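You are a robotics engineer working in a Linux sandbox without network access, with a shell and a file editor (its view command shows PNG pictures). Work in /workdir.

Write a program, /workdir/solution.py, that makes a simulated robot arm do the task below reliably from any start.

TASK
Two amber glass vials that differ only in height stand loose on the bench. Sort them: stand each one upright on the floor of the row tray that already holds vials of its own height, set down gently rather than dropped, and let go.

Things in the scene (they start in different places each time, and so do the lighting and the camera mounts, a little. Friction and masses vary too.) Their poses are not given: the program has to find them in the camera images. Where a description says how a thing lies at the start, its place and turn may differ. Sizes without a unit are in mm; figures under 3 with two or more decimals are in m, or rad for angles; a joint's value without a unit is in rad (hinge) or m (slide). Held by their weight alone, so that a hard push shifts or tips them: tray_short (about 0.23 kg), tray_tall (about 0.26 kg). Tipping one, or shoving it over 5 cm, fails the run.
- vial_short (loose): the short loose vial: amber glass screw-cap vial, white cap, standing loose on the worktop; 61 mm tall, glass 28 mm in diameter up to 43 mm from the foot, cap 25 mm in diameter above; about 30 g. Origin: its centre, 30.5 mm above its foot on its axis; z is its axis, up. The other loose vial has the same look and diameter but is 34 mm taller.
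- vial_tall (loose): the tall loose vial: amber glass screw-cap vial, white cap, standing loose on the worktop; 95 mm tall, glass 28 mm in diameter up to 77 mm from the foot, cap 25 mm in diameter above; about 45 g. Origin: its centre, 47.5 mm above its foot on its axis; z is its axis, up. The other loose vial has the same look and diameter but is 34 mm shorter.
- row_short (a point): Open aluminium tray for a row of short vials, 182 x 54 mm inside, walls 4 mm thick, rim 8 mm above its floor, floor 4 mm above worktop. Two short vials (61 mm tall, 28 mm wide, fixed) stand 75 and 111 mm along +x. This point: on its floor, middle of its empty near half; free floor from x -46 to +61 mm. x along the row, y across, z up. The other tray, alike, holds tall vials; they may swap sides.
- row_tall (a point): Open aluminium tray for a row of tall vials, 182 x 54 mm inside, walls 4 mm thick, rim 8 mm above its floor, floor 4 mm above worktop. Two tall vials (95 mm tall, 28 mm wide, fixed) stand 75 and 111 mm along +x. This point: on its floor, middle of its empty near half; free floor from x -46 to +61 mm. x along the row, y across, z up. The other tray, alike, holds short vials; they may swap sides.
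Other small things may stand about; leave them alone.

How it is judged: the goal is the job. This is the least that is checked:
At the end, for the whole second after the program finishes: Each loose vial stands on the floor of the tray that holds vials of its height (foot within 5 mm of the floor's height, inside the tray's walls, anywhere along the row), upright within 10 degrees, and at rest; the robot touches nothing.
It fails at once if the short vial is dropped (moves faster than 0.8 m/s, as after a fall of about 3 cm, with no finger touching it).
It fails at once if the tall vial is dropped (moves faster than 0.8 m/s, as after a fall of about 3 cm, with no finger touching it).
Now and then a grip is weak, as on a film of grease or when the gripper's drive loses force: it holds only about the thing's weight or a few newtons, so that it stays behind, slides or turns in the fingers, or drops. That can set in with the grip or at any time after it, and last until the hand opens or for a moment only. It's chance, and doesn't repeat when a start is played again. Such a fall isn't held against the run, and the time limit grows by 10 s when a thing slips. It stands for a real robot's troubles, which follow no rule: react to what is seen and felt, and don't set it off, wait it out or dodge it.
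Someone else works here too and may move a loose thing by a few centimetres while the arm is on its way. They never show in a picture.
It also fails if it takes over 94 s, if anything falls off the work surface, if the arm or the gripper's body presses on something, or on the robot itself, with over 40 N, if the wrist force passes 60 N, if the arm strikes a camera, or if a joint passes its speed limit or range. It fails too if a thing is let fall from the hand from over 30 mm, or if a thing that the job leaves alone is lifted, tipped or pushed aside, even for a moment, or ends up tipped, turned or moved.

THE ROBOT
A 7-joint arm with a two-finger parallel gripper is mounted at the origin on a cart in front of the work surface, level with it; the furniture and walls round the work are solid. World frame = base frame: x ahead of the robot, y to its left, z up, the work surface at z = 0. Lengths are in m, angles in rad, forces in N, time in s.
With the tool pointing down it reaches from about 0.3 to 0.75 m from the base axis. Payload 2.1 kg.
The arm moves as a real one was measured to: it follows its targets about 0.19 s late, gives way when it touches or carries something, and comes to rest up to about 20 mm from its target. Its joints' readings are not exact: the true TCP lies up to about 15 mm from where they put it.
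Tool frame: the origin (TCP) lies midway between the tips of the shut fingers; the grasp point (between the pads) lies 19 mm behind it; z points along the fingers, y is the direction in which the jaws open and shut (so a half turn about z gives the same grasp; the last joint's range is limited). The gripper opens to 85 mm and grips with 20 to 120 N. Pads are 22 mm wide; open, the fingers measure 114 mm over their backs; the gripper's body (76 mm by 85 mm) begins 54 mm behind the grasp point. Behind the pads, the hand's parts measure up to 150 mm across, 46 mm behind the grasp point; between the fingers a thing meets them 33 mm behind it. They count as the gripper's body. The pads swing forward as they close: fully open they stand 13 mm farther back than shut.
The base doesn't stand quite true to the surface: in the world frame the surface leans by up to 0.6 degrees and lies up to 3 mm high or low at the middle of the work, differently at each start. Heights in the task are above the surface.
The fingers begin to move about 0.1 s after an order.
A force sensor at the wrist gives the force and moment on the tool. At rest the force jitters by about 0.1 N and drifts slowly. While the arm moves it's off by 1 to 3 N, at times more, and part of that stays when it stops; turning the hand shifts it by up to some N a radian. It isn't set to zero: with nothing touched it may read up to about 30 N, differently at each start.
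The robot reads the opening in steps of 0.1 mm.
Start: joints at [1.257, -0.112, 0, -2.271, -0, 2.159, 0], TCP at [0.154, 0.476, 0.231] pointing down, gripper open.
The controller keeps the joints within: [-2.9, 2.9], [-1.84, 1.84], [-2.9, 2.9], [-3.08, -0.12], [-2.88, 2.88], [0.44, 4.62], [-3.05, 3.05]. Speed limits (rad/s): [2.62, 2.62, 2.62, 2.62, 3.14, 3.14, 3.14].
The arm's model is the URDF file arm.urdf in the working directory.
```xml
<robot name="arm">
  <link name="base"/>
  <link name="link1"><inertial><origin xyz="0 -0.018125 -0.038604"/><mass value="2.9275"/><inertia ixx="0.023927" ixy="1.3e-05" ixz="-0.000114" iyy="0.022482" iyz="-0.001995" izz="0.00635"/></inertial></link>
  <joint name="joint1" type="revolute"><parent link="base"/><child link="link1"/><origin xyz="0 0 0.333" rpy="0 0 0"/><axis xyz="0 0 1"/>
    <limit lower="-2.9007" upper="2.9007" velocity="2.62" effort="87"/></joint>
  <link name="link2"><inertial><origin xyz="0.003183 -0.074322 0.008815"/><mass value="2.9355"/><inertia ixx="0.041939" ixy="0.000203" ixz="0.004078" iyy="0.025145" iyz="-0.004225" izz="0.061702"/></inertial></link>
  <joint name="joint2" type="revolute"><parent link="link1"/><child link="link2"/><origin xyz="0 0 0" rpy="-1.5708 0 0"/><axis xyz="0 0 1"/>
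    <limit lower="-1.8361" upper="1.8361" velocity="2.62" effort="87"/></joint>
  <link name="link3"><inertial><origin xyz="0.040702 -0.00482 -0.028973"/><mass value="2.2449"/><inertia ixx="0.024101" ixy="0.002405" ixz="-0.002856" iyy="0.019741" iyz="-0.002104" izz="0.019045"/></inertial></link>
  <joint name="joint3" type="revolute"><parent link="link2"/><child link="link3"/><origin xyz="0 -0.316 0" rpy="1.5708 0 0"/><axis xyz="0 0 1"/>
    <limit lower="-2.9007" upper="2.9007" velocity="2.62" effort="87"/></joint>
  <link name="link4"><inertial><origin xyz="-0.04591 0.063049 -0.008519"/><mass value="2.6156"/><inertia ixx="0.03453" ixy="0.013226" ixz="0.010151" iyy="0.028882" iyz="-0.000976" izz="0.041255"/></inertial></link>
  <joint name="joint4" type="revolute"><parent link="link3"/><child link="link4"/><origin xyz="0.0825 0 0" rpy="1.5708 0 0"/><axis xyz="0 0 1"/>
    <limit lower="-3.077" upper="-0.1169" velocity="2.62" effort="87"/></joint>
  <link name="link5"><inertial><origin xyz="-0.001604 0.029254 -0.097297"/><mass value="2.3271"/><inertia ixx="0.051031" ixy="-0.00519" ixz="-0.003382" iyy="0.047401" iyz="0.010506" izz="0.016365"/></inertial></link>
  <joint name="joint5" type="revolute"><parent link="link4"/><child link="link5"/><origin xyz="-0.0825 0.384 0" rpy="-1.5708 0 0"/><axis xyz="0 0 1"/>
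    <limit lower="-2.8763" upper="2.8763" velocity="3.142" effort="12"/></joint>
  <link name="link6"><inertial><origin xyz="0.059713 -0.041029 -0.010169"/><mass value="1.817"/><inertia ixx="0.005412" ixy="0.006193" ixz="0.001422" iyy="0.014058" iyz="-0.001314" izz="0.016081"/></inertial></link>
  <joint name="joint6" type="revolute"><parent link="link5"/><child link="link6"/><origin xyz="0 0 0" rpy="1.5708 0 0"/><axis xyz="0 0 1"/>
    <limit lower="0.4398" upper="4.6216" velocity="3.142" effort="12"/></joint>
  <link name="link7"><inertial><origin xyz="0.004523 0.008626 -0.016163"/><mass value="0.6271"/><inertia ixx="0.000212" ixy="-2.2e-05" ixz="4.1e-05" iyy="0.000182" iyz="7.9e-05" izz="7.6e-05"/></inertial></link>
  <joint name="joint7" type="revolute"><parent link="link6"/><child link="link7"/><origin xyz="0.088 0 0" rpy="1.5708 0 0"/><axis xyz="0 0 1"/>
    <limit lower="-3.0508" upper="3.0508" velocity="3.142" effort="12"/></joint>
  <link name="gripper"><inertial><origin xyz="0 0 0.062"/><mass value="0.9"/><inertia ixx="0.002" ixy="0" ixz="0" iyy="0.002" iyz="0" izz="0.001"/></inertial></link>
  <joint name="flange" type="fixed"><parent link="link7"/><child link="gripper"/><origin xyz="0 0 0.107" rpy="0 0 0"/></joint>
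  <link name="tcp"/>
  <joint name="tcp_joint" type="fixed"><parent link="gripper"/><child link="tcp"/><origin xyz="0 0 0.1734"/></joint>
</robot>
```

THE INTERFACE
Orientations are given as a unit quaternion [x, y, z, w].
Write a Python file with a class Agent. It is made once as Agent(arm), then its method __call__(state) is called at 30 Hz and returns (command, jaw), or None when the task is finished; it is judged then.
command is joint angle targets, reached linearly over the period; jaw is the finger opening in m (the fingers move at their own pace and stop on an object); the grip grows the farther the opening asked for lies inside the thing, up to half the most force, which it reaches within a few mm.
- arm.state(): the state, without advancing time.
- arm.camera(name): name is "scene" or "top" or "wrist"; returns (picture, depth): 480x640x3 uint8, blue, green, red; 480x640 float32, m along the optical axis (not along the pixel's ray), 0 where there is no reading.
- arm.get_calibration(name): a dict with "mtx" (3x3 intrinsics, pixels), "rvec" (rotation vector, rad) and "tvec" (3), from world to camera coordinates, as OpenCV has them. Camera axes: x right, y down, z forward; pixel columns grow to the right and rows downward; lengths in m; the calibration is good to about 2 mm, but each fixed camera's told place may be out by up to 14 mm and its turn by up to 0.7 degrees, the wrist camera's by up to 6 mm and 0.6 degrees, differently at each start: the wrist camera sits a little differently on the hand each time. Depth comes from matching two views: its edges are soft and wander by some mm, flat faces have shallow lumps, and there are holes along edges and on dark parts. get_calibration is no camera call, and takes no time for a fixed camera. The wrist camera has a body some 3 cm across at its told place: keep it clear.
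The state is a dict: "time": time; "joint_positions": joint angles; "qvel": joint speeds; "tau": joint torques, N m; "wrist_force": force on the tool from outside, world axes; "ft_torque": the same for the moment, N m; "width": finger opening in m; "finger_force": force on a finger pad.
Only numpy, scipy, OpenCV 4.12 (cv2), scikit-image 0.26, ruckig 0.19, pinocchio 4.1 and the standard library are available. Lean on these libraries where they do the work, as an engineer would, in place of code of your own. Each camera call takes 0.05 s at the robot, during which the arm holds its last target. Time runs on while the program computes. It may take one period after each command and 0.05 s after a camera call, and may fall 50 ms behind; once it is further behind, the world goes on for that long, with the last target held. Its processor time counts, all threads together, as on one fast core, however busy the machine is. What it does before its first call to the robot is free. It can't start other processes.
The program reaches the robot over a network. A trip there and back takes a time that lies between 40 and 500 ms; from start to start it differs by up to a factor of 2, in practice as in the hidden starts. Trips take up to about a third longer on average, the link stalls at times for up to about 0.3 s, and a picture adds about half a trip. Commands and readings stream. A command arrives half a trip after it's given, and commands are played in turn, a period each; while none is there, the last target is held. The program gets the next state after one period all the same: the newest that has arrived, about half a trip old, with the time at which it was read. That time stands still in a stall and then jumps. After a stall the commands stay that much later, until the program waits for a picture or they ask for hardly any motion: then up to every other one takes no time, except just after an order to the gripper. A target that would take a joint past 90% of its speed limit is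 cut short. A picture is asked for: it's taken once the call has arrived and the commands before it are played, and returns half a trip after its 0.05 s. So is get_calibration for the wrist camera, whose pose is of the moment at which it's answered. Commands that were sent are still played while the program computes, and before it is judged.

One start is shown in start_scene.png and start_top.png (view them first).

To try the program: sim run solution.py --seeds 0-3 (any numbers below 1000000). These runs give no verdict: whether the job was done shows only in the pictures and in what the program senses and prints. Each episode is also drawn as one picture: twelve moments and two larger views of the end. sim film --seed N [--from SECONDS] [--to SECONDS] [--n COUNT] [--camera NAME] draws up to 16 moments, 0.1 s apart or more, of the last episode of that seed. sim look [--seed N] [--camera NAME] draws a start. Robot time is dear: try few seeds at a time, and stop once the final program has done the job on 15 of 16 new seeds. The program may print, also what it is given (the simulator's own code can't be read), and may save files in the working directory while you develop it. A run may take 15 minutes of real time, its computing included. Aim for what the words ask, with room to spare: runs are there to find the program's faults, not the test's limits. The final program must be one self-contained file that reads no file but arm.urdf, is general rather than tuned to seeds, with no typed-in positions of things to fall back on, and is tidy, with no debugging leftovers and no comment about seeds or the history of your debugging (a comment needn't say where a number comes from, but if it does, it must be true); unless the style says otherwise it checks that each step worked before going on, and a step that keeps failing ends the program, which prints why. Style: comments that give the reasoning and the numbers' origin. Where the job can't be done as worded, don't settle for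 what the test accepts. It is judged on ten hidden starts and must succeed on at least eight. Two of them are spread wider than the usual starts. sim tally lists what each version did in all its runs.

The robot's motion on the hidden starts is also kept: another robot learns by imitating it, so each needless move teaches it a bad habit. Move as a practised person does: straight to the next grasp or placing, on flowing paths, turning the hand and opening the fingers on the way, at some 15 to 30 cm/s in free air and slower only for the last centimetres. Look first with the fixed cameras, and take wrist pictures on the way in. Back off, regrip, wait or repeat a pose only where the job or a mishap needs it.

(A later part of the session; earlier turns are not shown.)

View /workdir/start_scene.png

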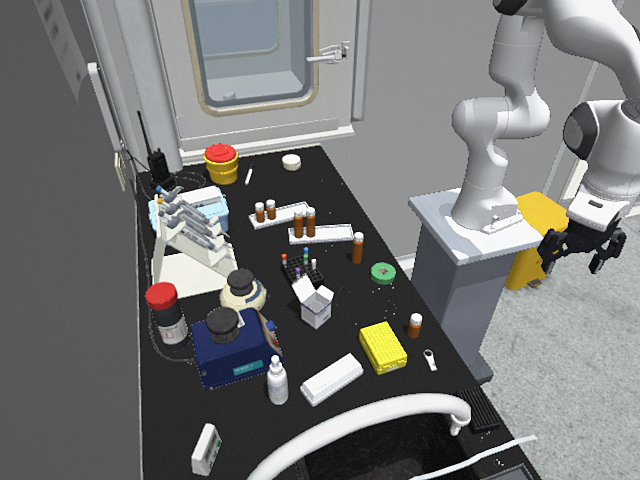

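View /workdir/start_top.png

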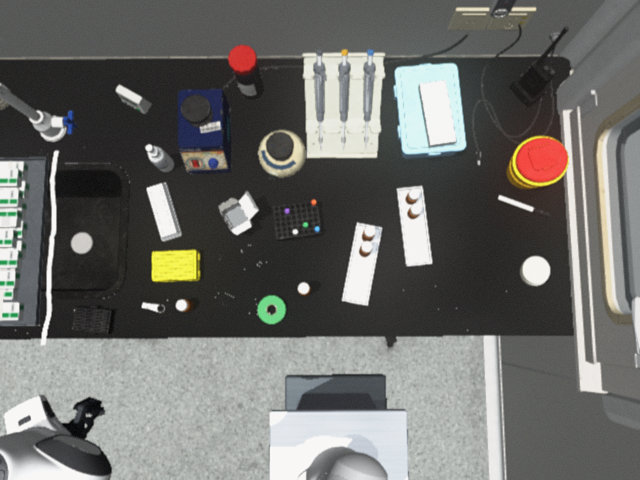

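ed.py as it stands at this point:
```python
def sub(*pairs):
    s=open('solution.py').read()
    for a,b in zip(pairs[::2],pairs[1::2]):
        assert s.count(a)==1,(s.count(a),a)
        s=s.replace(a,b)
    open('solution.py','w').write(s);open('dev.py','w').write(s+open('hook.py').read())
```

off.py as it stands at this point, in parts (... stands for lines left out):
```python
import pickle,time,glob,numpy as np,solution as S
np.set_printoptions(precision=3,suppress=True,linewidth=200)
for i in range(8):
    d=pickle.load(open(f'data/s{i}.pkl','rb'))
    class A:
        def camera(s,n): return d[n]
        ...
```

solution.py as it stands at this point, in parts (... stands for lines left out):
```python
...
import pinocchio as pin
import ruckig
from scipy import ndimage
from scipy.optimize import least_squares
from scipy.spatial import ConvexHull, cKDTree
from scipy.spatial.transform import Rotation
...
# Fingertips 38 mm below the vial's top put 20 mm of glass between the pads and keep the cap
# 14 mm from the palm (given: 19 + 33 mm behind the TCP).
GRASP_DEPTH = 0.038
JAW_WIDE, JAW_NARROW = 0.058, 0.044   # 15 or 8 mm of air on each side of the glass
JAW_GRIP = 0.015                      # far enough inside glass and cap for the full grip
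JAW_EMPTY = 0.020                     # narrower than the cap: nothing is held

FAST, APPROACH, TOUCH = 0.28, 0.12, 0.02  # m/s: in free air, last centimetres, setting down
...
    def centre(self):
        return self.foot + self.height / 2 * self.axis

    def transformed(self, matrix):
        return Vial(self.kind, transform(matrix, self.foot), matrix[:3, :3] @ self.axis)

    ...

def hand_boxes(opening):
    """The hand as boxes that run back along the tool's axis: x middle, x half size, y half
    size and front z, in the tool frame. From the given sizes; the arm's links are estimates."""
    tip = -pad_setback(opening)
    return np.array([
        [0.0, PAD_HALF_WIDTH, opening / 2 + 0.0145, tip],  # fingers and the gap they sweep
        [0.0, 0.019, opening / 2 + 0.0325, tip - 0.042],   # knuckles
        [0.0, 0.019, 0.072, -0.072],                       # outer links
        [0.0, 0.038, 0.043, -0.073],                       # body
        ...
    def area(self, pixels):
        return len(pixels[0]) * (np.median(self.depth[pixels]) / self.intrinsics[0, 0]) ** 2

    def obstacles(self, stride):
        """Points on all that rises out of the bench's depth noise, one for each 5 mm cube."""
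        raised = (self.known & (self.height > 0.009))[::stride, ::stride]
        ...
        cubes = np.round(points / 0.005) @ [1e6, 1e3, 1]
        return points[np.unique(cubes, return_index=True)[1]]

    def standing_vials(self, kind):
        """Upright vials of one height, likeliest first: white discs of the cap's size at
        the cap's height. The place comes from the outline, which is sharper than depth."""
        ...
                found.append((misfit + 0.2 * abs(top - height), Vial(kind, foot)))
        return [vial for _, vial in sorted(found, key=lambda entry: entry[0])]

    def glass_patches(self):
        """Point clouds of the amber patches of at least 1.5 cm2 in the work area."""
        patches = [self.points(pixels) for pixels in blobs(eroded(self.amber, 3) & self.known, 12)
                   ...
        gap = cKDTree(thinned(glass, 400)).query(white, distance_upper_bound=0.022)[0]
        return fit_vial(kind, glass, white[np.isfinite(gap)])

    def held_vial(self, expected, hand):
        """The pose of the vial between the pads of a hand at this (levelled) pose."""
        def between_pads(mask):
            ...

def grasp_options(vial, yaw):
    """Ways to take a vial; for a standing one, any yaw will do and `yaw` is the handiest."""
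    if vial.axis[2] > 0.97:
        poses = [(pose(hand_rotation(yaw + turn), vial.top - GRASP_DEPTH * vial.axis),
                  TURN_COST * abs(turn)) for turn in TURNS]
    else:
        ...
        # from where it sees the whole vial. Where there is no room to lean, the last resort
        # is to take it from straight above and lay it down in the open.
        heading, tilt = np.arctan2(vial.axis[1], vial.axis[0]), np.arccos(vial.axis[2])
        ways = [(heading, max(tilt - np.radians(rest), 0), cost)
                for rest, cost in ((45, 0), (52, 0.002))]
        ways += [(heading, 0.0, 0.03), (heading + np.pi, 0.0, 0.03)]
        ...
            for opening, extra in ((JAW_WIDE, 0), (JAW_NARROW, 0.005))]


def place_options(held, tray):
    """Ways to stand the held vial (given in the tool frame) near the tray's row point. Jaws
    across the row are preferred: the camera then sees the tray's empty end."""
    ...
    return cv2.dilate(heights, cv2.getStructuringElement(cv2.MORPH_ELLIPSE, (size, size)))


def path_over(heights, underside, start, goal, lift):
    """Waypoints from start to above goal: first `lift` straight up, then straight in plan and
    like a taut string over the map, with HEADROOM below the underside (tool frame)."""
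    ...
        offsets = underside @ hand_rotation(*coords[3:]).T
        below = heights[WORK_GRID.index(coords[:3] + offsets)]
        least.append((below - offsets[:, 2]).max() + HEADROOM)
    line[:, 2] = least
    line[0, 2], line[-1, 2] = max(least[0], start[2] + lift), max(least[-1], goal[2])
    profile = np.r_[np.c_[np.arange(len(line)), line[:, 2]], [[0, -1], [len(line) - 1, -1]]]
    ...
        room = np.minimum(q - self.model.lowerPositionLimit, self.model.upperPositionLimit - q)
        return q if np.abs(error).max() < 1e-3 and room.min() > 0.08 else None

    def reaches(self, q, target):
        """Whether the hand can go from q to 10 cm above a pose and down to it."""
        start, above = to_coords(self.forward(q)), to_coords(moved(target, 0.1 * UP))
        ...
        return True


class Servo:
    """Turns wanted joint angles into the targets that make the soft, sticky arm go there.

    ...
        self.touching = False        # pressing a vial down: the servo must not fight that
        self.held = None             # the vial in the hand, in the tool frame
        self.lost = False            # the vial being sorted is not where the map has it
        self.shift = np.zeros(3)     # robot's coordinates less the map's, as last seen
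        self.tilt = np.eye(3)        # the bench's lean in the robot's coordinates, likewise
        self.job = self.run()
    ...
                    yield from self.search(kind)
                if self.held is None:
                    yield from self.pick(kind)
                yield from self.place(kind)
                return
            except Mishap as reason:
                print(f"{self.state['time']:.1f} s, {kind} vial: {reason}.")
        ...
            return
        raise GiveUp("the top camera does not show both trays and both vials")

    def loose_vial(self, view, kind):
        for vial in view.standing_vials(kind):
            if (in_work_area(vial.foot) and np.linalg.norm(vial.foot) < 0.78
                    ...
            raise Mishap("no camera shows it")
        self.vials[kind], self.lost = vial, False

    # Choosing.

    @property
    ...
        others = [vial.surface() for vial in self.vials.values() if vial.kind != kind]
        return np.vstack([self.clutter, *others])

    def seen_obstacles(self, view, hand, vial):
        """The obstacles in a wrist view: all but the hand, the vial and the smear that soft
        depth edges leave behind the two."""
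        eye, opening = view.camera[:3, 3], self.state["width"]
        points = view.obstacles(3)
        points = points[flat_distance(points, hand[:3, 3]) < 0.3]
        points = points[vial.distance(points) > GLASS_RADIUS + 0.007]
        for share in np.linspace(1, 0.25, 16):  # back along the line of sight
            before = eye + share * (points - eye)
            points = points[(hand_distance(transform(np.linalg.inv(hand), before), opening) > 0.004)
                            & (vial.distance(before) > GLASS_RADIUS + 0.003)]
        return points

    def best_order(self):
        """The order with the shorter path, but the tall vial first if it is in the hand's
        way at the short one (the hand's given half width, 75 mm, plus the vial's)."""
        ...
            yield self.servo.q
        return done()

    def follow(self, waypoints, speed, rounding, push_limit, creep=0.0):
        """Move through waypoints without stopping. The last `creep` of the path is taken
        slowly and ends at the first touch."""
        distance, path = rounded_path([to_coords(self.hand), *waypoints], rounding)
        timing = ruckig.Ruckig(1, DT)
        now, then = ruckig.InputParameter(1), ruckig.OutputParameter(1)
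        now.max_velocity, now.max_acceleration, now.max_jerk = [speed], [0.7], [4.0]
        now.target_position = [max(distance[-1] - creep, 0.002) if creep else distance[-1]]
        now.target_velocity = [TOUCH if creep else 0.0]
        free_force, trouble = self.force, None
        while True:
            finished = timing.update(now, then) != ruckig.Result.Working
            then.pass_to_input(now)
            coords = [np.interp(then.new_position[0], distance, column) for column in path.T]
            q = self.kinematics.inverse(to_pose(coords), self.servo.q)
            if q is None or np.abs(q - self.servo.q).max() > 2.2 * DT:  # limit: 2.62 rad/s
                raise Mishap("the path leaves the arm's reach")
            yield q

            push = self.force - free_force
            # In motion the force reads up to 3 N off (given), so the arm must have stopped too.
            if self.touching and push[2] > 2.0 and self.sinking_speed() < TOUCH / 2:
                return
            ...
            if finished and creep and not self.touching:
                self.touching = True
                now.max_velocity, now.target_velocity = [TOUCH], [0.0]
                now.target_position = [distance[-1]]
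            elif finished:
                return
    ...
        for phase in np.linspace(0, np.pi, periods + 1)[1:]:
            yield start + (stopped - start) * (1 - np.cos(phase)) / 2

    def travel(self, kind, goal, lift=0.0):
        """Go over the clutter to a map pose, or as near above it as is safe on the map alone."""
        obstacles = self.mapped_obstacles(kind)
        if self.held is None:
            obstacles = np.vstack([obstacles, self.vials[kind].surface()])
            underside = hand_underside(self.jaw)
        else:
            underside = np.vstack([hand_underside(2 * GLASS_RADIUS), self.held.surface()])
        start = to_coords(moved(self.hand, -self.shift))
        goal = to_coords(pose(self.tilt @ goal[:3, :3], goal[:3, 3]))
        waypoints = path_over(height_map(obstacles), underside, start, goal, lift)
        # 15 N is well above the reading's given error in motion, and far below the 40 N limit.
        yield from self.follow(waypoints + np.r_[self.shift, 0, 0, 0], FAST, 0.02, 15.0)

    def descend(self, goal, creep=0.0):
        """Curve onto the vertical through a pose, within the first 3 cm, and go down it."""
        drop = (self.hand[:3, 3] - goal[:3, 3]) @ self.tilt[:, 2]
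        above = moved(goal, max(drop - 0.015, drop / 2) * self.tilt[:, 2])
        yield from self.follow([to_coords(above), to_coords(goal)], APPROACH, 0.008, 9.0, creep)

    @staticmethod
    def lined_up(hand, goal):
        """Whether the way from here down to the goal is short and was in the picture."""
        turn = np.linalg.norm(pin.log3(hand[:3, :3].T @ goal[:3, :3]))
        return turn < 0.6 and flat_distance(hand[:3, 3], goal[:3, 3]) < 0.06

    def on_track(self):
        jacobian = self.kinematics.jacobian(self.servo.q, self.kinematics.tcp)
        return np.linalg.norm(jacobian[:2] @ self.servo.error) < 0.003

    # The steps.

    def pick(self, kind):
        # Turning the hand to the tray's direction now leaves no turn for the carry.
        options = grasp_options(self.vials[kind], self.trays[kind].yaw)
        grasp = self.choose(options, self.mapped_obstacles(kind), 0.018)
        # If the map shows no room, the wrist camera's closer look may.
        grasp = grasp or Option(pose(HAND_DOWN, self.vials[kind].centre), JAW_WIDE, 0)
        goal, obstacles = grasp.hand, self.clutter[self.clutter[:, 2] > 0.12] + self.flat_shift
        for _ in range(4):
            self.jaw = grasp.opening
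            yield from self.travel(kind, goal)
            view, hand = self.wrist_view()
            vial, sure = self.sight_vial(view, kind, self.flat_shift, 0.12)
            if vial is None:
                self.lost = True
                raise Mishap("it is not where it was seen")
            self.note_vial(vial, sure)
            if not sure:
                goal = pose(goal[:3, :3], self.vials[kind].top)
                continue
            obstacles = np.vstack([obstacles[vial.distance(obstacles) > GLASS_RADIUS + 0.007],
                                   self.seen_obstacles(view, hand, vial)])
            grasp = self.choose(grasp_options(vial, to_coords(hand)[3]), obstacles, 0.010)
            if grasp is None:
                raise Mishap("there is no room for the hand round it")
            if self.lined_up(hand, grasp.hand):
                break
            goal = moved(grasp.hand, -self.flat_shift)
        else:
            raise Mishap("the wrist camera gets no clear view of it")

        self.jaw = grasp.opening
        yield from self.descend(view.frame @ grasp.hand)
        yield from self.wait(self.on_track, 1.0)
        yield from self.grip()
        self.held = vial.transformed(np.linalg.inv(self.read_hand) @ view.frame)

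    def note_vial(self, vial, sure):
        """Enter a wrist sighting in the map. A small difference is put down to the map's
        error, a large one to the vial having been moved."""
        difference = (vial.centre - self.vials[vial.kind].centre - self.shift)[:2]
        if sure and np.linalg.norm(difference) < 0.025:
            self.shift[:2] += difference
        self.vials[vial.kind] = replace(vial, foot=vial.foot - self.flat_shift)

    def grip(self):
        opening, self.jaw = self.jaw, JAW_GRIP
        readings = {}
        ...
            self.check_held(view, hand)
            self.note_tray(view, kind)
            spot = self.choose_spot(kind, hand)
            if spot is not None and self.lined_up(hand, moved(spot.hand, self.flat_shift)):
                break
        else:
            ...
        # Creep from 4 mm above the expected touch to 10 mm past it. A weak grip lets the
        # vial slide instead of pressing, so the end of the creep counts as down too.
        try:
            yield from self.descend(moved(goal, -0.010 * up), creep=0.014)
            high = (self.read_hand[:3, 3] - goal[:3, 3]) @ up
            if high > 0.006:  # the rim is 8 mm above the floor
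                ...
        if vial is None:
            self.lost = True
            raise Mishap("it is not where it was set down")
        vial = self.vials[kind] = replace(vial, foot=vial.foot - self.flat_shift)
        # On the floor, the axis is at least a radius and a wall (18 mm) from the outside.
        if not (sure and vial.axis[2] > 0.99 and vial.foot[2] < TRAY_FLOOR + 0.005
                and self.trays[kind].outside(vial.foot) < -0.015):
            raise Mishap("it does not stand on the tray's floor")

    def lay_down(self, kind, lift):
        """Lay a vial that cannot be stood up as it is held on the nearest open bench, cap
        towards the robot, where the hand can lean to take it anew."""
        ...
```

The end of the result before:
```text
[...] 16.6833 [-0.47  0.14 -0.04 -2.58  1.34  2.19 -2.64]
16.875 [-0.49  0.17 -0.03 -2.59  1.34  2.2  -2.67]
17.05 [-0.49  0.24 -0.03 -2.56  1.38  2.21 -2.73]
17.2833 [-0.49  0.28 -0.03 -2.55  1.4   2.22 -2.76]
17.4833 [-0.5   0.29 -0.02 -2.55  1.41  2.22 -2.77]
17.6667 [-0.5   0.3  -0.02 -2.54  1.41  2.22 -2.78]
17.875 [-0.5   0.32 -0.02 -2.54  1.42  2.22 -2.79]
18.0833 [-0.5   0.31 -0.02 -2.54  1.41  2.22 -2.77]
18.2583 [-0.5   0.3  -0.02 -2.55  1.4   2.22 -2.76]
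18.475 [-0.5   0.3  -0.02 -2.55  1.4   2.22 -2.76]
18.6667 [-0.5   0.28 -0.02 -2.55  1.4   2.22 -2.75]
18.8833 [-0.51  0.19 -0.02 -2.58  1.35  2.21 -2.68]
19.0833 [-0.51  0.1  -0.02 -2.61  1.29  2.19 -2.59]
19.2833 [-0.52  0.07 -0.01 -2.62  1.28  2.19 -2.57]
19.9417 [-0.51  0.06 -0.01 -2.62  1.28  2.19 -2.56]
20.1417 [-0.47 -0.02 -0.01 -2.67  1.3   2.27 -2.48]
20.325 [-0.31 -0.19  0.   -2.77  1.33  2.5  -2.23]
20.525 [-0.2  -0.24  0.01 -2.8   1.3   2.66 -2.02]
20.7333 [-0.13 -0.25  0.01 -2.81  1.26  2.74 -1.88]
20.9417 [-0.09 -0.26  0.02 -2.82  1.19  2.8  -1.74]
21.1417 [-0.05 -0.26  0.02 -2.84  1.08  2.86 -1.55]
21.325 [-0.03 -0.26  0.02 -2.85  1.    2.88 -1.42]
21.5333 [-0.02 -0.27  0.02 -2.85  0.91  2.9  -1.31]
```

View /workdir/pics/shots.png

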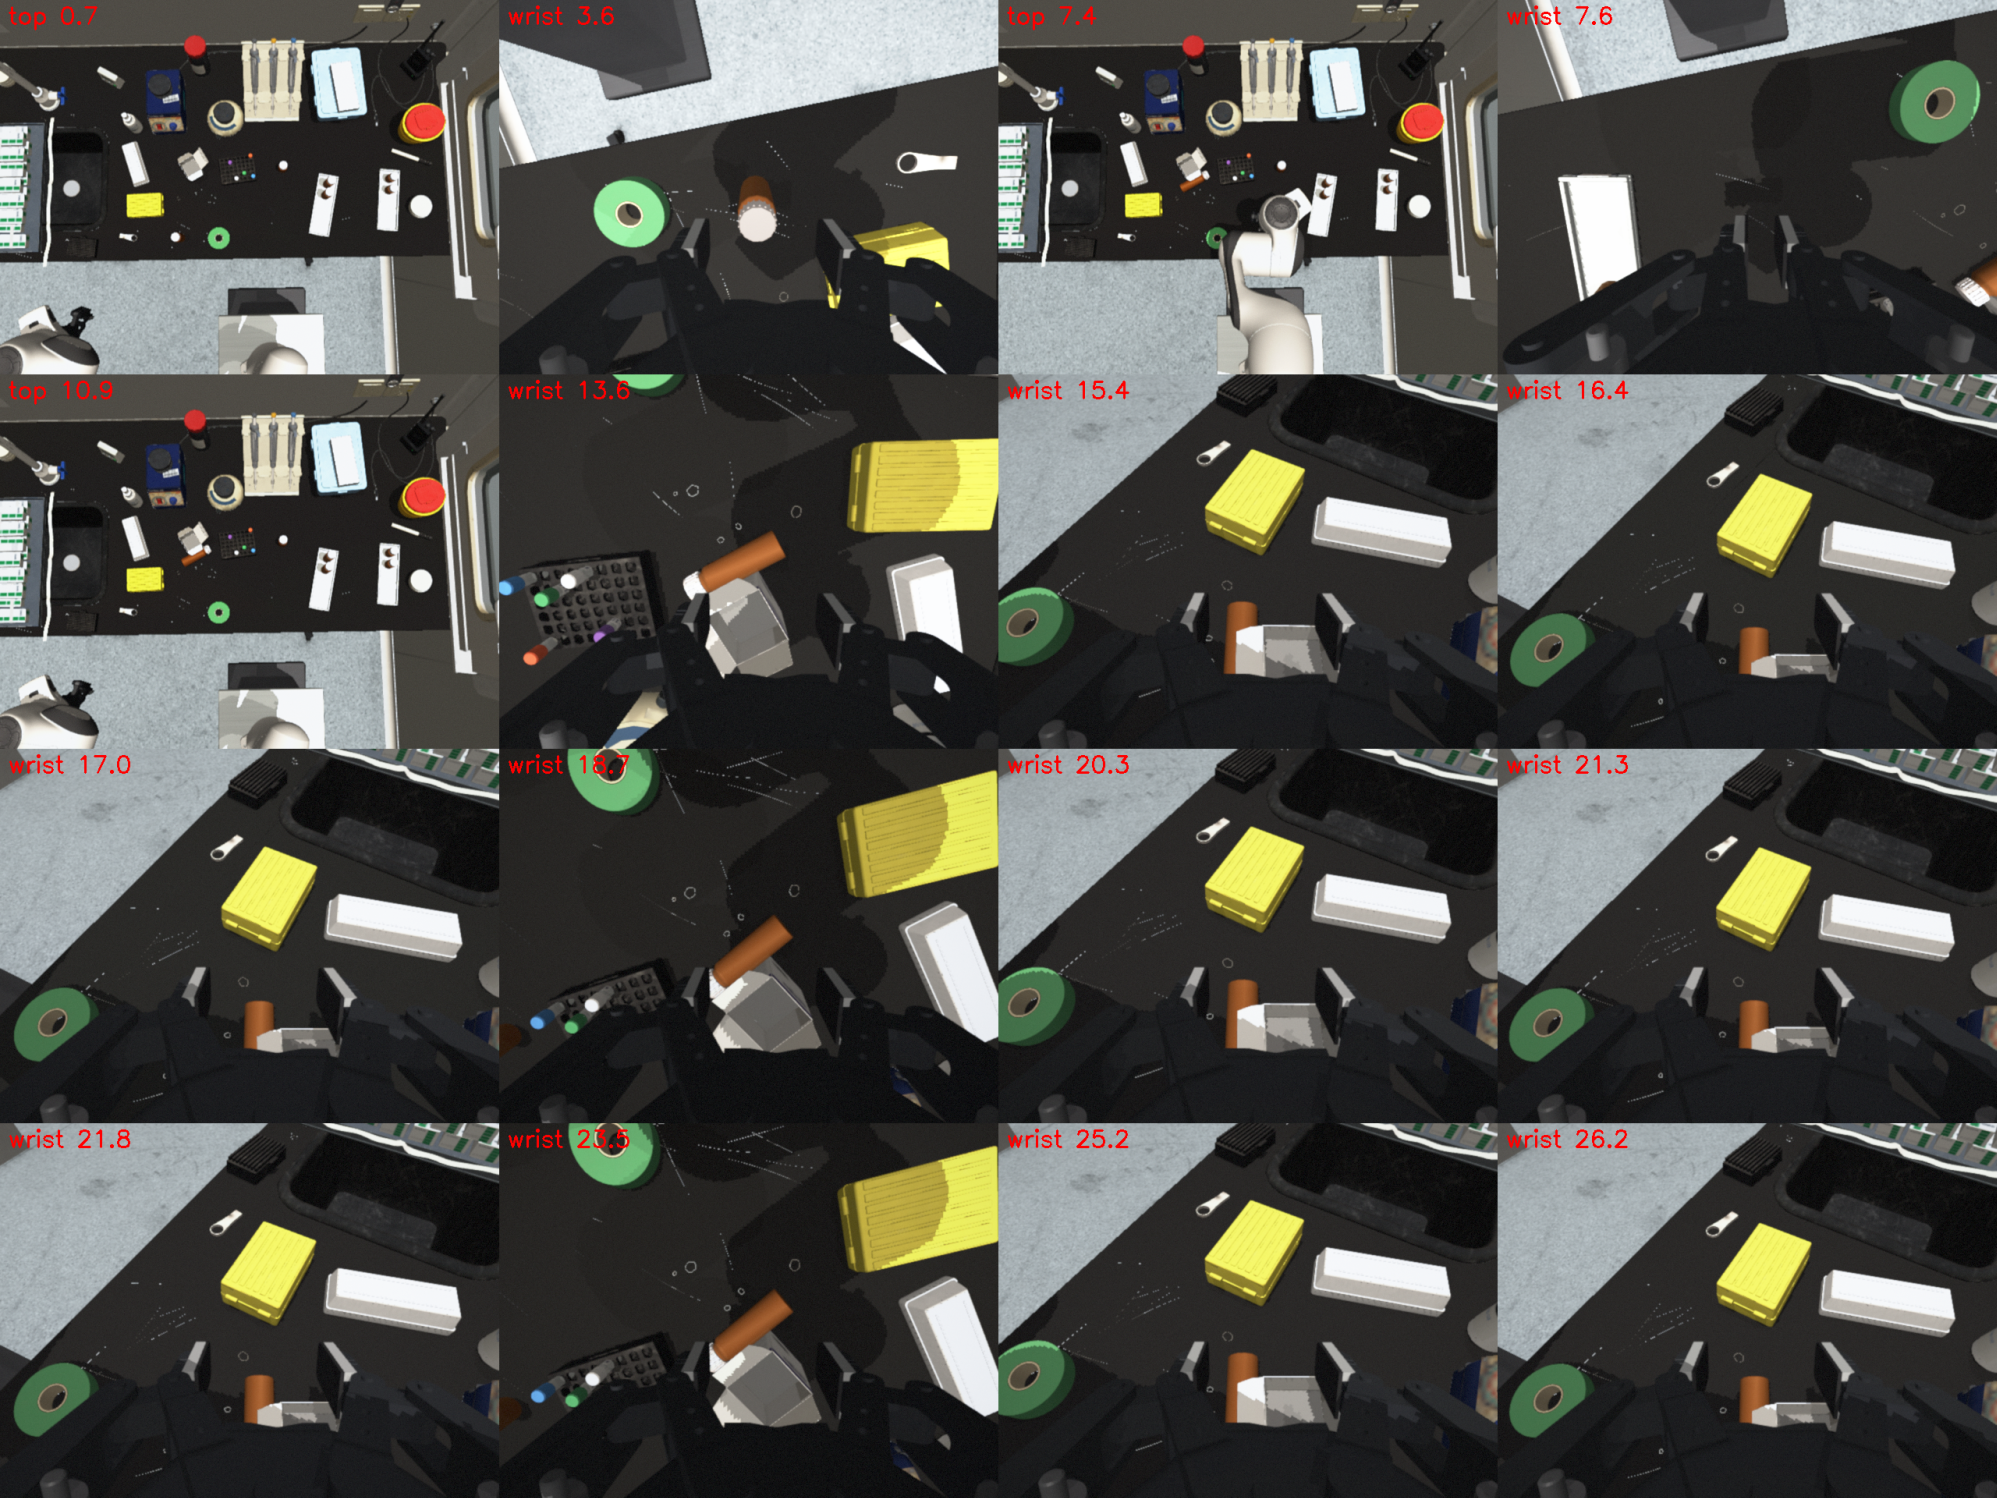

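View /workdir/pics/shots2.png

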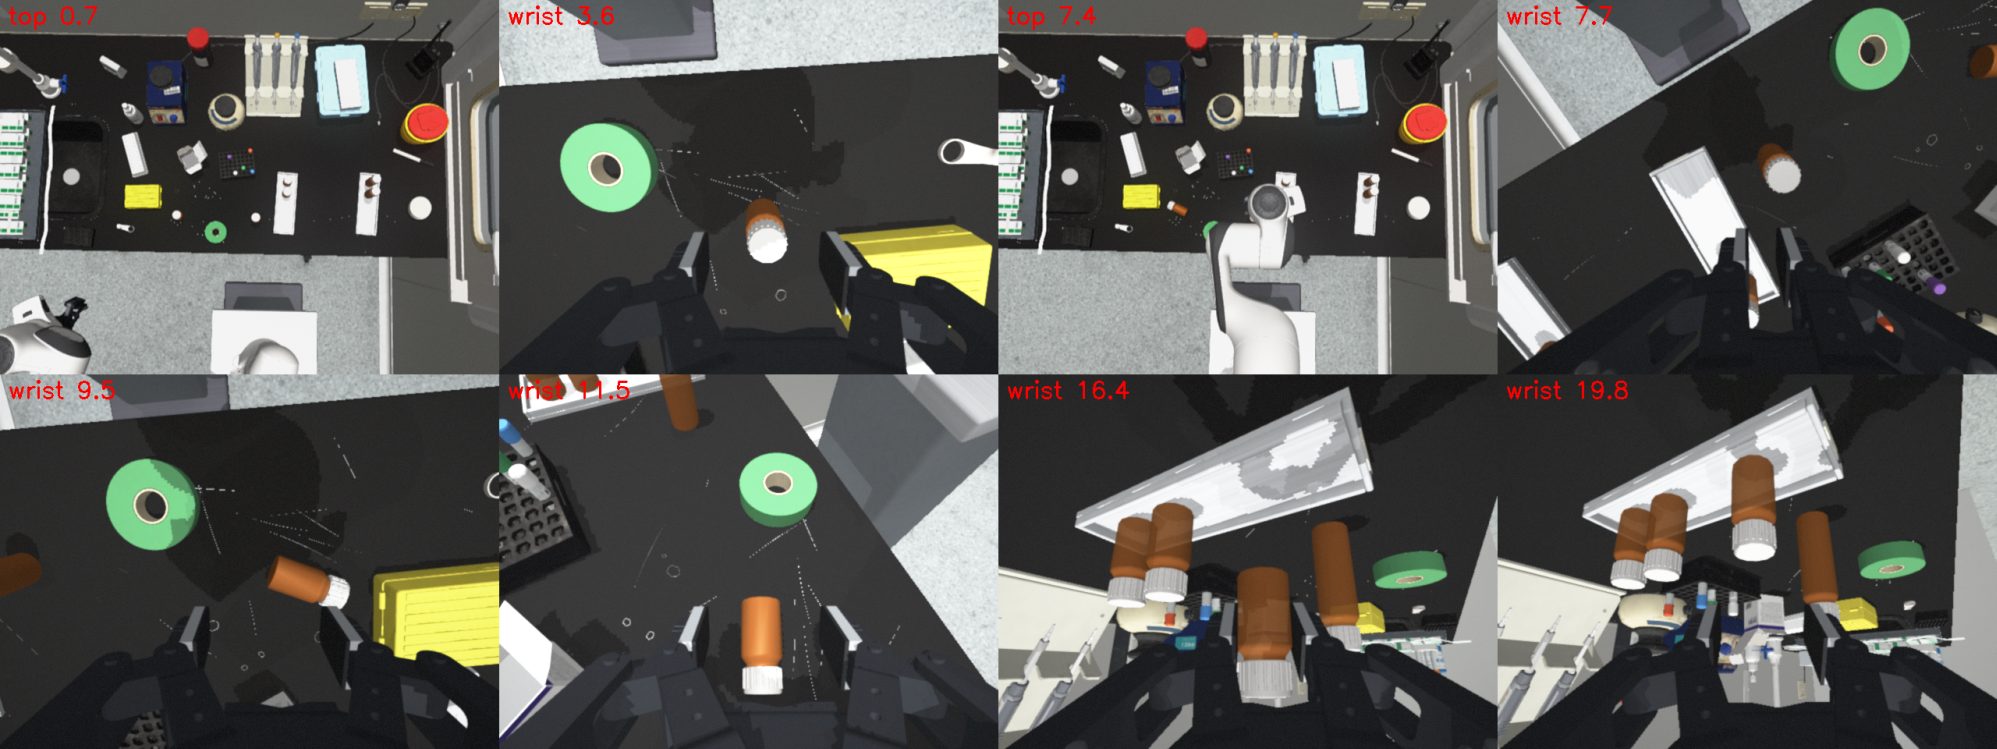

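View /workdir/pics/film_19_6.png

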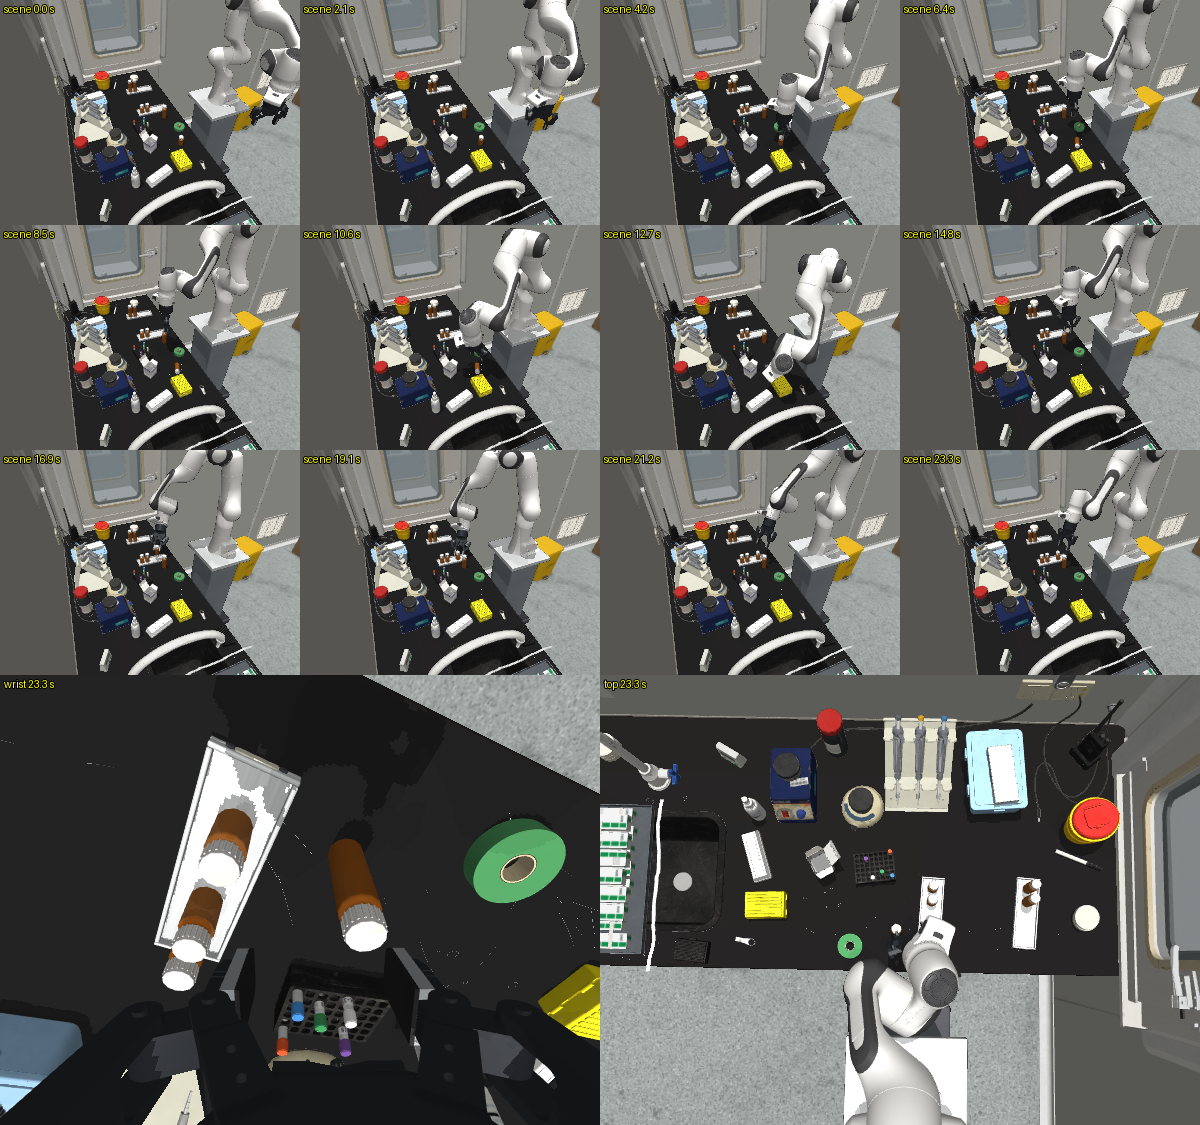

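```bash
cd /workdir; python3 - <<'E'
from ed import sub
s=open('solution.py').read()
def between(a,b): i=s.index(a);return s[i:s.index(b,i)]
sub(
'from scipy.optimize','from scipy.interpolate import CubicSpline\nfrom scipy.optimize',
# finger model
'''        [0.0, PAD_HALF_WIDTH, opening / 2 + 0.0145, tip],  # fingers and the gap they sweep
''','''        [0.0, PAD_HALF_WIDTH, opening / 2 + 0.008, tip],   # fingertips and the gap they sweep
        [0.0, PAD_HALF_WIDTH, opening / 2 + 0.0145, tip - 0.008],
''',
"From the given sizes; the arm's links are estimates.","From the given sizes, but for the fingertips and the\n    arm's links, which are estimates.",
between('    def obstacles(self, stride)','    def standing_vials'),
'''    def obstacles(self, stride, ignore=None):
        """Points on all that rises out of the bench's depth noise, one for each 5 mm cube.
        Points picked by ignore(points) are left out, with the soft depth edge round them."""
        raised = (self.known & (self.height > 0.009))[::stride, ::stride]

        def cloud(mask):
            return self.points(tuple(stride * index for index in np.nonzero(mask)))

        if ignore is not None:
            wanted = np.ones_like(raised)
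            wanted[raised] = ~ignore(cloud(raised))
            raised = raised & eroded(wanted, 2 * (9 // stride) + 1)
        points = cloud(eroded(raised, 2))
        points = points[in_work_area(points) & (points[:, 2] < 0.5)]
        cubes = np.round(points / 0.005) @ [1e6, 1e3, 1]
        return points[np.unique(cubes, return_index=True)[1]]

''',
between('    def glass_patches','    def held_vial'),
'''    def glass_patches(self, ignore):
        """Point clouds of the amber patches of at least 1.5 cm2 in the work area."""
        patches = [self.points(pixels) for pixels in blobs(eroded(self.amber, 3) & self.known, 12)
                   if self.area(pixels) > 1.5e-4]
        kept = [(points[~ignore(points)], len(points)) for points in patches]
        return [points for points, count in kept if len(points) > 0.3 * count
                and in_work_area(points.mean(axis=0)) and -0.01 < np.median(points[:, 2]) < 0.12]

    def fitted_vial(self, kind, glass, ignore):
        """A vial in any pose, from a patch of its glass and the white next to it above the
        height of the (equally white) trays; None if the fit is no pose a vial can rest in."""
        white = thinned(self.cloud(eroded(self.white, 3) & (self.height > TRAY_RIM + 0.003)), 4000)
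        gap = cKDTree(thinned(glass, 400)).query(white, distance_upper_bound=0.025)[0]
        vial = fit_vial(kind, glass, white[np.isfinite(gap) & ~ignore(white)])
        if vial is None:
            return None
        if vial.upright:  # then exactly so, under the middle of its best seen part
            foot = np.r_[(vial.top - CAP_HEIGHT * vial.axis)[:2], max(vial.foot[2], 0)]
            return Vial(kind, foot) if -0.005 < vial.foot[2] < TRAY_FLOOR + 0.005 else None
        lowest = vial.surface()[:, 2].min()
        return vial if vial.axis[2] < 0.9 and -0.005 < lowest < 0.045 else None

''',
'''    def transformed(self, matrix):''','''    @property
    def upright(self):
        return self.axis[2] > 0.97  # within 14 degrees; the tall vial topples at 16

    def transformed(self, matrix):''',
'    if vial.axis[2] > 0.97:\n        poses','    if vial.upright:\n        poses',
between('        ways = [(heading, max','def place_options'),
'''        ways = [(heading, max(tilt - np.radians(rest), 0), 0.010, cost)
                for rest, cost in ((45, 0), (52, 0.002))]
        # A shallow pinch keeps the fingertips above the rim if the vial lies in a tray.
        ways += [(heading + flip, 0.0, depth, cost) for flip in (0, np.pi)
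                 for depth, cost in ((0.010, 0.03), (0.004, 0.04))]
        poses = []
        for hand_yaw, lean, depth, cost in ways:
            rotation = hand_rotation(hand_yaw, lean)
            for share in (0.55, 0.35, 0.75, 0.15):
                grip = vial.foot + share * (vial.height - CAP_HEIGHT) * vial.axis
                tcp = grip + depth * rotation[:, 2]
                tcp[2] = max(tcp[2], 0.004 + PAD_HALF_WIDTH * np.sin(lean))  # pads off the bench
                # Stood up, a leaning hand needs its pads 2 cm above the foot to clear the rim.
                if lean == 0 or (tcp - vial.foot) @ vial.axis > 0.020:
                    poses.append((pose(rotation, tcp), cost + 0.01 * abs(share - 0.55)
                                  + 0.5 * TURN_COST * abs(wrap(hand_yaw - yaw))))
    return [Option(hand, opening, cost + extra) for hand, cost in poses
            for opening, extra in ((JAW_WIDE, 0), (JAW_NARROW, 0.005), (JAW_TIGHT, 0.012))]


''',
'JAW_WIDE, JAW_NARROW = 0.058, 0.044   # 15 or 8 mm of air on each side of the glass\nJAW_GRIP = 0.015                      #','JAW_WIDE, JAW_NARROW, JAW_TIGHT = 0.058, 0.044, 0.036  # 15, 8 or 4 mm on each side of the glass\nJAW_GRIP = 0.015   #',
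'JAW_EMPTY = 0.020                     #','JAW_EMPTY = 0.020  #',
between('def path_over','    line[:, 2] = least'),
'''def safe_height(heights, underside, coords):
    """The TCP's least height that leaves HEADROOM below the underside (in the tool frame)."""
    offsets = underside @ hand_rotation(*coords[3:]).T
    return (heights[WORK_GRID.index(coords[:3] + offsets)] - offsets[:, 2]).max() + HEADROOM


def path_over(heights, underside, start, goal, lift):
    """Waypoints from start to above goal: first `lift` straight up, then straight in plan and
    like a taut string over the safe heights."""
    line = np.linspace(start, goal, 40)
    least = [safe_height(heights, underside, coords) for coords in line]
''',
between('    def reaches(self','class Servo'),
'''    def along(self, path, q):
        """Joint angles for a path's coordinates, starting near q; None if one is out of reach."""
        joints = []
        for coords in path:
            q = self.inverse(to_pose(coords), q)
            if q is None:
                return None
            joints.append(q)
        return np.array(joints)

    def reaches(self, q, target):
        """Whether the hand can go from q to a pose, in along its axis, and up from there."""
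        before = to_coords(moved(target, -0.1 * target[:3, 2]))
        path = [*np.linspace(to_coords(self.forward(q)), before, 12), to_coords(target),
                to_coords(moved(target, 0.12 * UP))]
        return self.along(path, q) is not None


''',
'''        self.shift = np.zeros(3) ''','''        self.sighted = False         # the wrist camera has had a first sight of a vial
        self.shift = np.zeros(3) ''',
'''                yield from self.place(kind)
                return''','''                if self.held is not None:  # else it was found standing in its tray
                    yield from self.place(kind)
                return''',
between('    def loose_vial','    # Choosing.'),
'''    def loose_vial(self, top, kind):
        """By its cap from above or, failing that, by the height of its glass from the side."""
        def not_loose(points):
            return ((np.min([tray.outside(points) for tray in self.trays.values()], axis=0) < 0.005)
                    | ~in_work_area(points) | (flat_distance(points, np.zeros(2)) > 0.78))

        for vial in top.standing_vials(kind):
            if not not_loose(vial.foot):
                return Vial(kind, vial.foot * [1, 1, 0])
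        for glass in self.fixed_view("scene").glass_patches(not_loose):
            low, high = np.percentile(glass[:, 2], [5, 95])
            if low < 0.025 and abs(high - (HEIGHTS[kind] - CAP_HEIGHT)) < 0.015:
                return Vial(kind, np.median(glass, axis=0) * [1, 1, 0])
        raise Mishap(f"no loose {kind} vial is seen")

    def sight_vial(self, view, kind, shift, within):
        """The vial nearest to where the map has it, in the view's coordinates (the map's plus
        shift), and whether its pose is sure; if only some glass shows, it is not."""
        expected = self.vials[kind].centre + shift
        others = [tray.floor_point(along) for tray in self.trays.values() for along in FIXED_VIALS]
        others += [vial.centre for vial in self.vials.values() if vial.kind != kind]

        def on_other_vial(points):
            return np.min([flat_distance(points, other + shift) for other in others], 0) < 0.024

        def nearest_first(candidates, place):
            near = [c for c in candidates if flat_distance(place(c), expected) < within]
            return sorted(near, key=lambda c: flat_distance(place(c), expected))

        for vial in nearest_first(view.standing_vials(kind), lambda vial: vial.foot):
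            if not on_other_vial(vial.foot):
                return vial, True
        # The other loose vial may have been moved since it was mapped.
        others += [vial.foot - shift for other in HEIGHTS if other != kind
                   for vial in view.standing_vials(other)]
        patches = nearest_first(view.glass_patches(on_other_vial), lambda glass: glass.mean(axis=0))
        for glass in patches[:2]:
            vial = view.fitted_vial(kind, glass, on_other_vial)
            if vial is not None:
                return vial, True
        return (Vial(kind, patches[0].mean(axis=0) * [1, 1, 0]) if patches else None), False

    def search(self, kind):
        """Find a vial that got away: from where the arm is, else with the arm out of the way."""
        self.jaw = JAW_WIDE
        vial, _ = self.sight_vial(self.wrist_view()[0], kind, self.flat_shift, 0.3)
        if vial is not None:
            vial = replace(vial, foot=vial.foot - self.flat_shift)
        else:
            vial, _ = self.sight_vial(self.fixed_view("top"), kind, np.zeros(3), 0.4)
        if vial is None:
            yield from self.travel(kind, self.home)
            vial, _ = self.sight_vial(self.fixed_view("top"), kind, np.zeros(3), 0.8)
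        if vial is None:
            raise Mishap("no camera shows it")
        self.vials[kind], self.lost = vial, False

''',
between('    def seen_obstacles','    def best_order'),
'''    def seen_obstacles(self, view, hand, vial):
        """The obstacles in a wrist view: all but the hand itself and the vial."""
        def hand_or_vial(points):
            local = transform(np.linalg.inv(hand), points)
            return ((hand_distance(local, self.state["width"]) < 0.006)
                    | (vial.distance(points) < GLASS_RADIUS + 0.003))

        return view.obstacles(3, hand_or_vial)

''',
between('    def follow(self','        timing = ruckig'),
'''    def joint_path(self, waypoints, rounding):
        """Joint angles as a spline over the distance travelled. Where a joint has to turn
        fast the distance is stretched, to hold it to about 1.5 rad/s (the limit is 2.62)."""
        distance, path = rounded_path([to_coords(self.hand), *waypoints], rounding)
        picks = np.unique(np.linspace(0, len(path) - 1, len(path) // 6 + 2).astype(int))
        joints = self.kinematics.along(path[picks[1:]], self.servo.q)
        if joints is None:
            raise Mishap("the path leaves the arm's reach")
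        joints = np.vstack([self.servo.q, joints])
        steps = np.diff(distance[picks])
        stretch = np.abs(np.diff(joints, axis=0)).max(axis=1) / steps * FAST / 1.5
        stretch = ndimage.gaussian_filter1d(stretch.clip(1), 2.0, mode="nearest")
        return CubicSpline(np.r_[0, np.cumsum(steps * stretch)], joints)

    def follow(self, waypoints, speed, rounding, push_limit, creep=0.0):
        """Move through waypoints without stopping. The last `creep` of the path is taken
        slowly and ends at the first touch."""
        path = self.joint_path(waypoints, rounding)
        length = path.x[-1]
''',
'[max(distance[-1] - creep, 0.002) if creep else distance[-1]]','[max(length - creep, length / 4)]',
'now.target_position = [distance[-1]]','now.target_position = [length]',
between('            coords = [np.interp(then','\n            push = self.force'),
'''            yield path(np.clip(then.new_position[0], 0, length))
''',
between('    def travel(self','    def on_track'),
'''    def travel(self, kind, goal, lift=0.0):
        """Go over the clutter to a map pose, or as near to it as is safe on the map alone:
        above it with a vial, else back along the hand's axis, from where the camera sees it."""
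        obstacles = self.mapped_obstacles(kind)
        if self.held is None:
            heights = height_map(np.vstack([obstacles, self.vials[kind].surface()]))
            underside = hand_underside(self.jaw)
            for _ in range(30):
                if goal[2, 3] + 0.005 < safe_height(heights, underside, to_coords(goal)):
                    goal = moved(goal, -0.005 * goal[:3, 2])
        else:
            heights = height_map(obstacles)
            underside = np.vstack([hand_underside(2 * GLASS_RADIUS), self.held.surface()])
        start = to_coords(moved(self.hand, -self.shift))
        goal = to_coords(pose(self.tilt @ goal[:3, :3], goal[:3, 3]))
        waypoints = path_over(heights, underside, start, goal, lift)
        # 15 N is well above the reading's given error in motion, and far below the 40 N limit.
        yield from self.follow(waypoints + np.r_[self.shift, 0, 0, 0], FAST, 0.02, 15.0)

    def descend(self, goal, back, creep=0.0):
        """Curve, within the first 3 cm, onto the line that runs `back` from a pose, and go
        down that line."""
        drop = (self.hand[:3, 3] - goal[:3, 3]) @ back
        above = moved(goal, max(drop - 0.015, drop / 2) * back)
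        yield from self.follow([to_coords(above), to_coords(goal)], APPROACH, 0.008, 9.0, creep)

    @staticmethod
    def lined_up(hand, goal, back):
        """Whether the hand is near enough to that line for the picture to have shown the way."""
        turn = np.linalg.norm(pin.log3(hand[:3, :3].T @ goal[:3, :3]))
        return turn < 0.6 and np.linalg.norm(np.cross(hand[:3, 3] - goal[:3, 3], back)) < 0.065

''',
between('        grasp = grasp or Option','        yield from self.wait(self.on_track'),
'''        grasp = grasp or Option(pose(HAND_DOWN, self.vials[kind].centre), JAW_WIDE, 0)
        # Near the fingers only wrist pictures are exact enough; the map adds what is too
        # tall to be in them.
        goal, obstacles = grasp.hand, self.clutter[self.clutter[:, 2] > 0.12] + self.flat_shift
        for look in range(4):
            self.jaw = grasp.opening
            yield from self.travel(kind, goal)
            view, hand = self.wrist_view()
            vial, sure = self.sight_vial(view, kind, self.flat_shift, 0.12)
            if vial is None:
                self.lost = True
                raise Mishap("it is not where it was seen")
            self.note_vial(vial, sure)
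            if not sure:
                # Look from another side, with the vial under the camera, clear of the fingers.
                rotation = hand_rotation(to_coords(hand)[3] / 2 + 0.5 * (-1) ** look)
                goal = pose(rotation, self.vials[kind].top + 0.03 * rotation[:, 0])
                continue
            if self.is_sorted(kind):
                self.note_tray(view, kind)
                self.note_vial(vial, sure)
                if self.is_sorted(kind):
                    return
            obstacles = np.vstack([obstacles[vial.distance(obstacles) > GLASS_RADIUS + 0.007],
                                   self.seen_obstacles(view, hand, vial)])
            grasp = self.choose(grasp_options(vial, to_coords(hand)[3]), obstacles, 0.010)
            if grasp is None:
                raise Mishap("there is no room for the hand round it")
            if self.lined_up(hand, grasp.hand, -grasp.hand[:3, 2]):
                break
            goal = moved(grasp.hand, -self.flat_shift)
        else:
            raise Mishap("the wrist camera gets no clear view of it")

        self.jaw, goal = grasp.opening, view.frame @ grasp.hand
        yield from self.descend(goal, -goal[:3, 2])
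''',
between('    def note_vial','    def grip'),
'''    def note_vial(self, vial, sure):
        """Enter a wrist sighting in the map. At the first one, the difference may be the
        map's error or the vial may have been moved, so only a part is put down to the map."""
        if sure and not self.sighted:
            self.sighted = True
            self.shift[:2] = 0.6 * (vial.centre - self.vials[vial.kind].centre)[:2]
        self.vials[vial.kind] = replace(vial, foot=vial.foot - self.flat_shift)

''',
'moved(spot.hand, self.flat_shift)):','moved(spot.hand, self.flat_shift), UP):',
'moved(goal, -0.010 * up), creep','moved(goal, -0.010 * up), up, creep',
between('        vial = self.vials[kind] = replace','    def lay_down'),
'''        self.note_vial(vial, sure)
        if not (sure and self.is_sorted(kind)):
            raise Mishap("it is not seen to stand on the tray's floor")

    def is_sorted(self, kind):
        """On the floor, the axis is a radius and a wall (18 mm) or more from the outside."""
        vial = self.vials[kind]
        return (vial.upright and vial.foot[2] < TRAY_FLOOR + 0.005
                and self.trays[kind].outside(vial.foot) < -0.015)

''')
E
cat > off2.py <<'E'
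import pickle,glob,time,numpy as np,solution as S
np.set_printoptions(precision=1,suppress=True,linewidth=200)
K=S.Kinematics();no=lambda p:np.zeros(len(p),bool)
for f in sorted(glob.glob('data/r*.pkl')):
    d=pickle.load(open(f,'rb'));print(f)
    for n,r,st in d['shots'][1:9]:
        if n!='wrist': continue
        h=K.forward(st['joint_positions']);v=S.View(r,d['cal']['wrist']['mtx'],h@d['mount'],h[:3,3])
        if st['width']<.04: continue
        o=[]
        for k in S.HEIGHTS:
            sv=v.standing_vials(k)
            for g in v.glass_patches(no):
                if S.flat_distance(g.mean(0),h[:3,3])>.07: continue
                x=v.fitted_vial(k,g,no);m=[y for y in sv if S.flat_distance(y.foot,g.mean(0))<.02]
                if x or m: o.append((k,(x.foot-m[0].foot)*1e3 if x and m else ('fit only',x.foot*1e3,x.axis) if x else 'nofit'))
        print('  %.1f'%st['time'],o)
for i in range(8):
    d=pickle.load(open(f'data/s{i}.pkl','rb'))
    class A:
        def camera(s,n): return d[n]
        def get_calibration(s,n): return d[n+'_cal']
        def state(s): return d['st']
        def standing_vials(s,k): return []
    a=S.Agent(A());a(d['st'])
    for k in S.HEIGHTS:
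        try: print(i,k,(a.loose_vial(A(),k).foot-a.vials[k].foot)*1e3)
        except S.Mishap as e: print(i,e)
E
OMP_NUM_THREADS=1 python3 off2.py; sim tally
```

```text
data/r143448.pkl
  4.0 [('tall', array([ 0.2, -0.4, -0.4]))]
  12.1 [('tall', array([-0.3,  0. , -0.4])), ('tall', array([-0.8,  0. , -0.2]))]
  13.7 [('short', array([ 0. , -0.2, -0.2]))]
  20.9 [('short', array([ 0.1, -0.1, -0.3])), ('short', array([-2.2,  0.3, -0.3]))]
data/r326024.pkl
  3.4 [('tall', array([ 0.6, -0.2, -0.2]))]
  10.4 [('tall', array([ 0.1, -0. , -0.5])), ('tall', array([-0.6, -0. , -0.3]))]
  12.0 [('short', 'nofit')]
  19.1 [('short', array([ 0.2, -0.1, -0.3])), ('short', array([-2.6, -0.3, -0.3]))]
data/r425441.pkl
  3.6 [('tall', array([ 0.1, -0.2, -0.3]))]
  13.6 [('tall', ('fit only', array([551.4, 261.5,  13.3]), array([ 0.5, -0.9,  0. ])))]
  15.4 []
  16.4 []
data/r462529.pkl
  4.0 [('short', array([-0. ,  0.1, -0.3]))]
  11.7 []
  13.7 [('tall', array([ 0.1, -0.3, -0.4]))]
  21.1 []
data/r472876.pkl
  3.3 [('tall', array([ 0.3, -0.2, -0.2]))]
  10.7 [('tall', array([ 0.1, -0.1, -0.3])), ('tall', array([-1.6, -0.5, -0.2]))]
  13.2 [('short', array([-0. , -0.2, -0.2]))]
  20.3 [('short', array([ 0.1, -0.1, -0.3])), ('short', array([-2.3,  0.2, -0.3]))]
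data/r477491.pkl
  3.1 [('short', array([ 0.2, -0.2, -0. ]))]
  11.2 [('short', array([ 0.1, -0. , -0.4])), ('short', array([-2.4, -0.5, -0.3]))]
  13.3 [('tall', 'nofit')]
  19.7 [('tall', array([ 0. ,  0.3, -0.4])), ('tall', array([-3.4, -0.5, -0.2]))]
data/r515191.pkl
  4.2 [('short', array([-0.1,  0.1, -0.2]))]
  12.3 [('short', array([-0.1,  0. , -0.4])), ('short', array([-1.3,  0.3, -0.4]))]
  14.3 [('tall', array([-0.2, -0.1, -0.3]))]
  22.3 [('tall', array([-0.2, -0.3, -0.3])), ('tall', array([-2. ,  0. , -0.3]))]
data/r67429.pkl
  3.6 [('short', array([ 0. , -0.2, -0.3]))]
  9.5 [('short', ('fit only', array([455.9, 236.9,  13.5]), array([0.4, 0.9, 0. ]))), ('tall', ('fit only', array([441.9, 205.6,  13.1]), array([0.4, 0.9, 0. ])))]
  11.5 [('short', ('fit only', array([457.9, 236.4,  13.5]), array([0.4, 0.9, 0. ]))), ('tall', ('fit only', array([444.2, 205.3,  13.4]), array([0.4, 0.9, 0. ])))]
  19.8 [('short', array([-0.7, -1.6, -0. ]))]
0 short [-14.6  11.1   0. ]
0 tall [-12.7  10.8   0. ]
1 short [ 25.3 -11.    0. ]
1 tall [ 20.2 -10.1   0. ]
2 short [-11.   19.3   0. ]
2 tall [-9.8 16.7  0. ]
3 short [13.1 23.9  0. ]
3 tall [12.1 22.9  0. ]
4 short [6.5 9.7 0. ]
4 tall [10.1  3.4  0. ]
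5 short [13.1  1.2  0. ]
5 tall [12.  -0.6  0. ]
6 short [22.5 20.6  0. ]
6 tall [20.5 19.2  0. ]
7 short [-16.3  15.2   0. ]
7 tall [-10.7  17.4   0. ]
version 1, cap.py: 8 runs, on seeds 0-7; peak wrist force 0 N, highest fall 0 mm, largest shift of a thing to be left alone 0 mm
version 2, dyn.py: 1 runs, on seeds 4; peak wrist force 9 N, highest fall 0 mm, largest shift of a thing to be left alone 0 mm
version 3, dev.py: 2 runs, on seeds 0-1; peak wrist force 7 N, highest fall 0 mm, largest shift of a thing to be left alone 0 mm
version 4, dev.py: 6 runs, on seeds 2-7; peak wrist force 7 N, highest fall 0 mm, largest shift of a thing to be left alone 0 mm
version 5, drop.py: 2 runs, on seeds 5-6; peak wrist force 30 N, highest fall 56 mm, largest shift of a thing to be left alone 0 mm
The program as it stands hasn't run.
```

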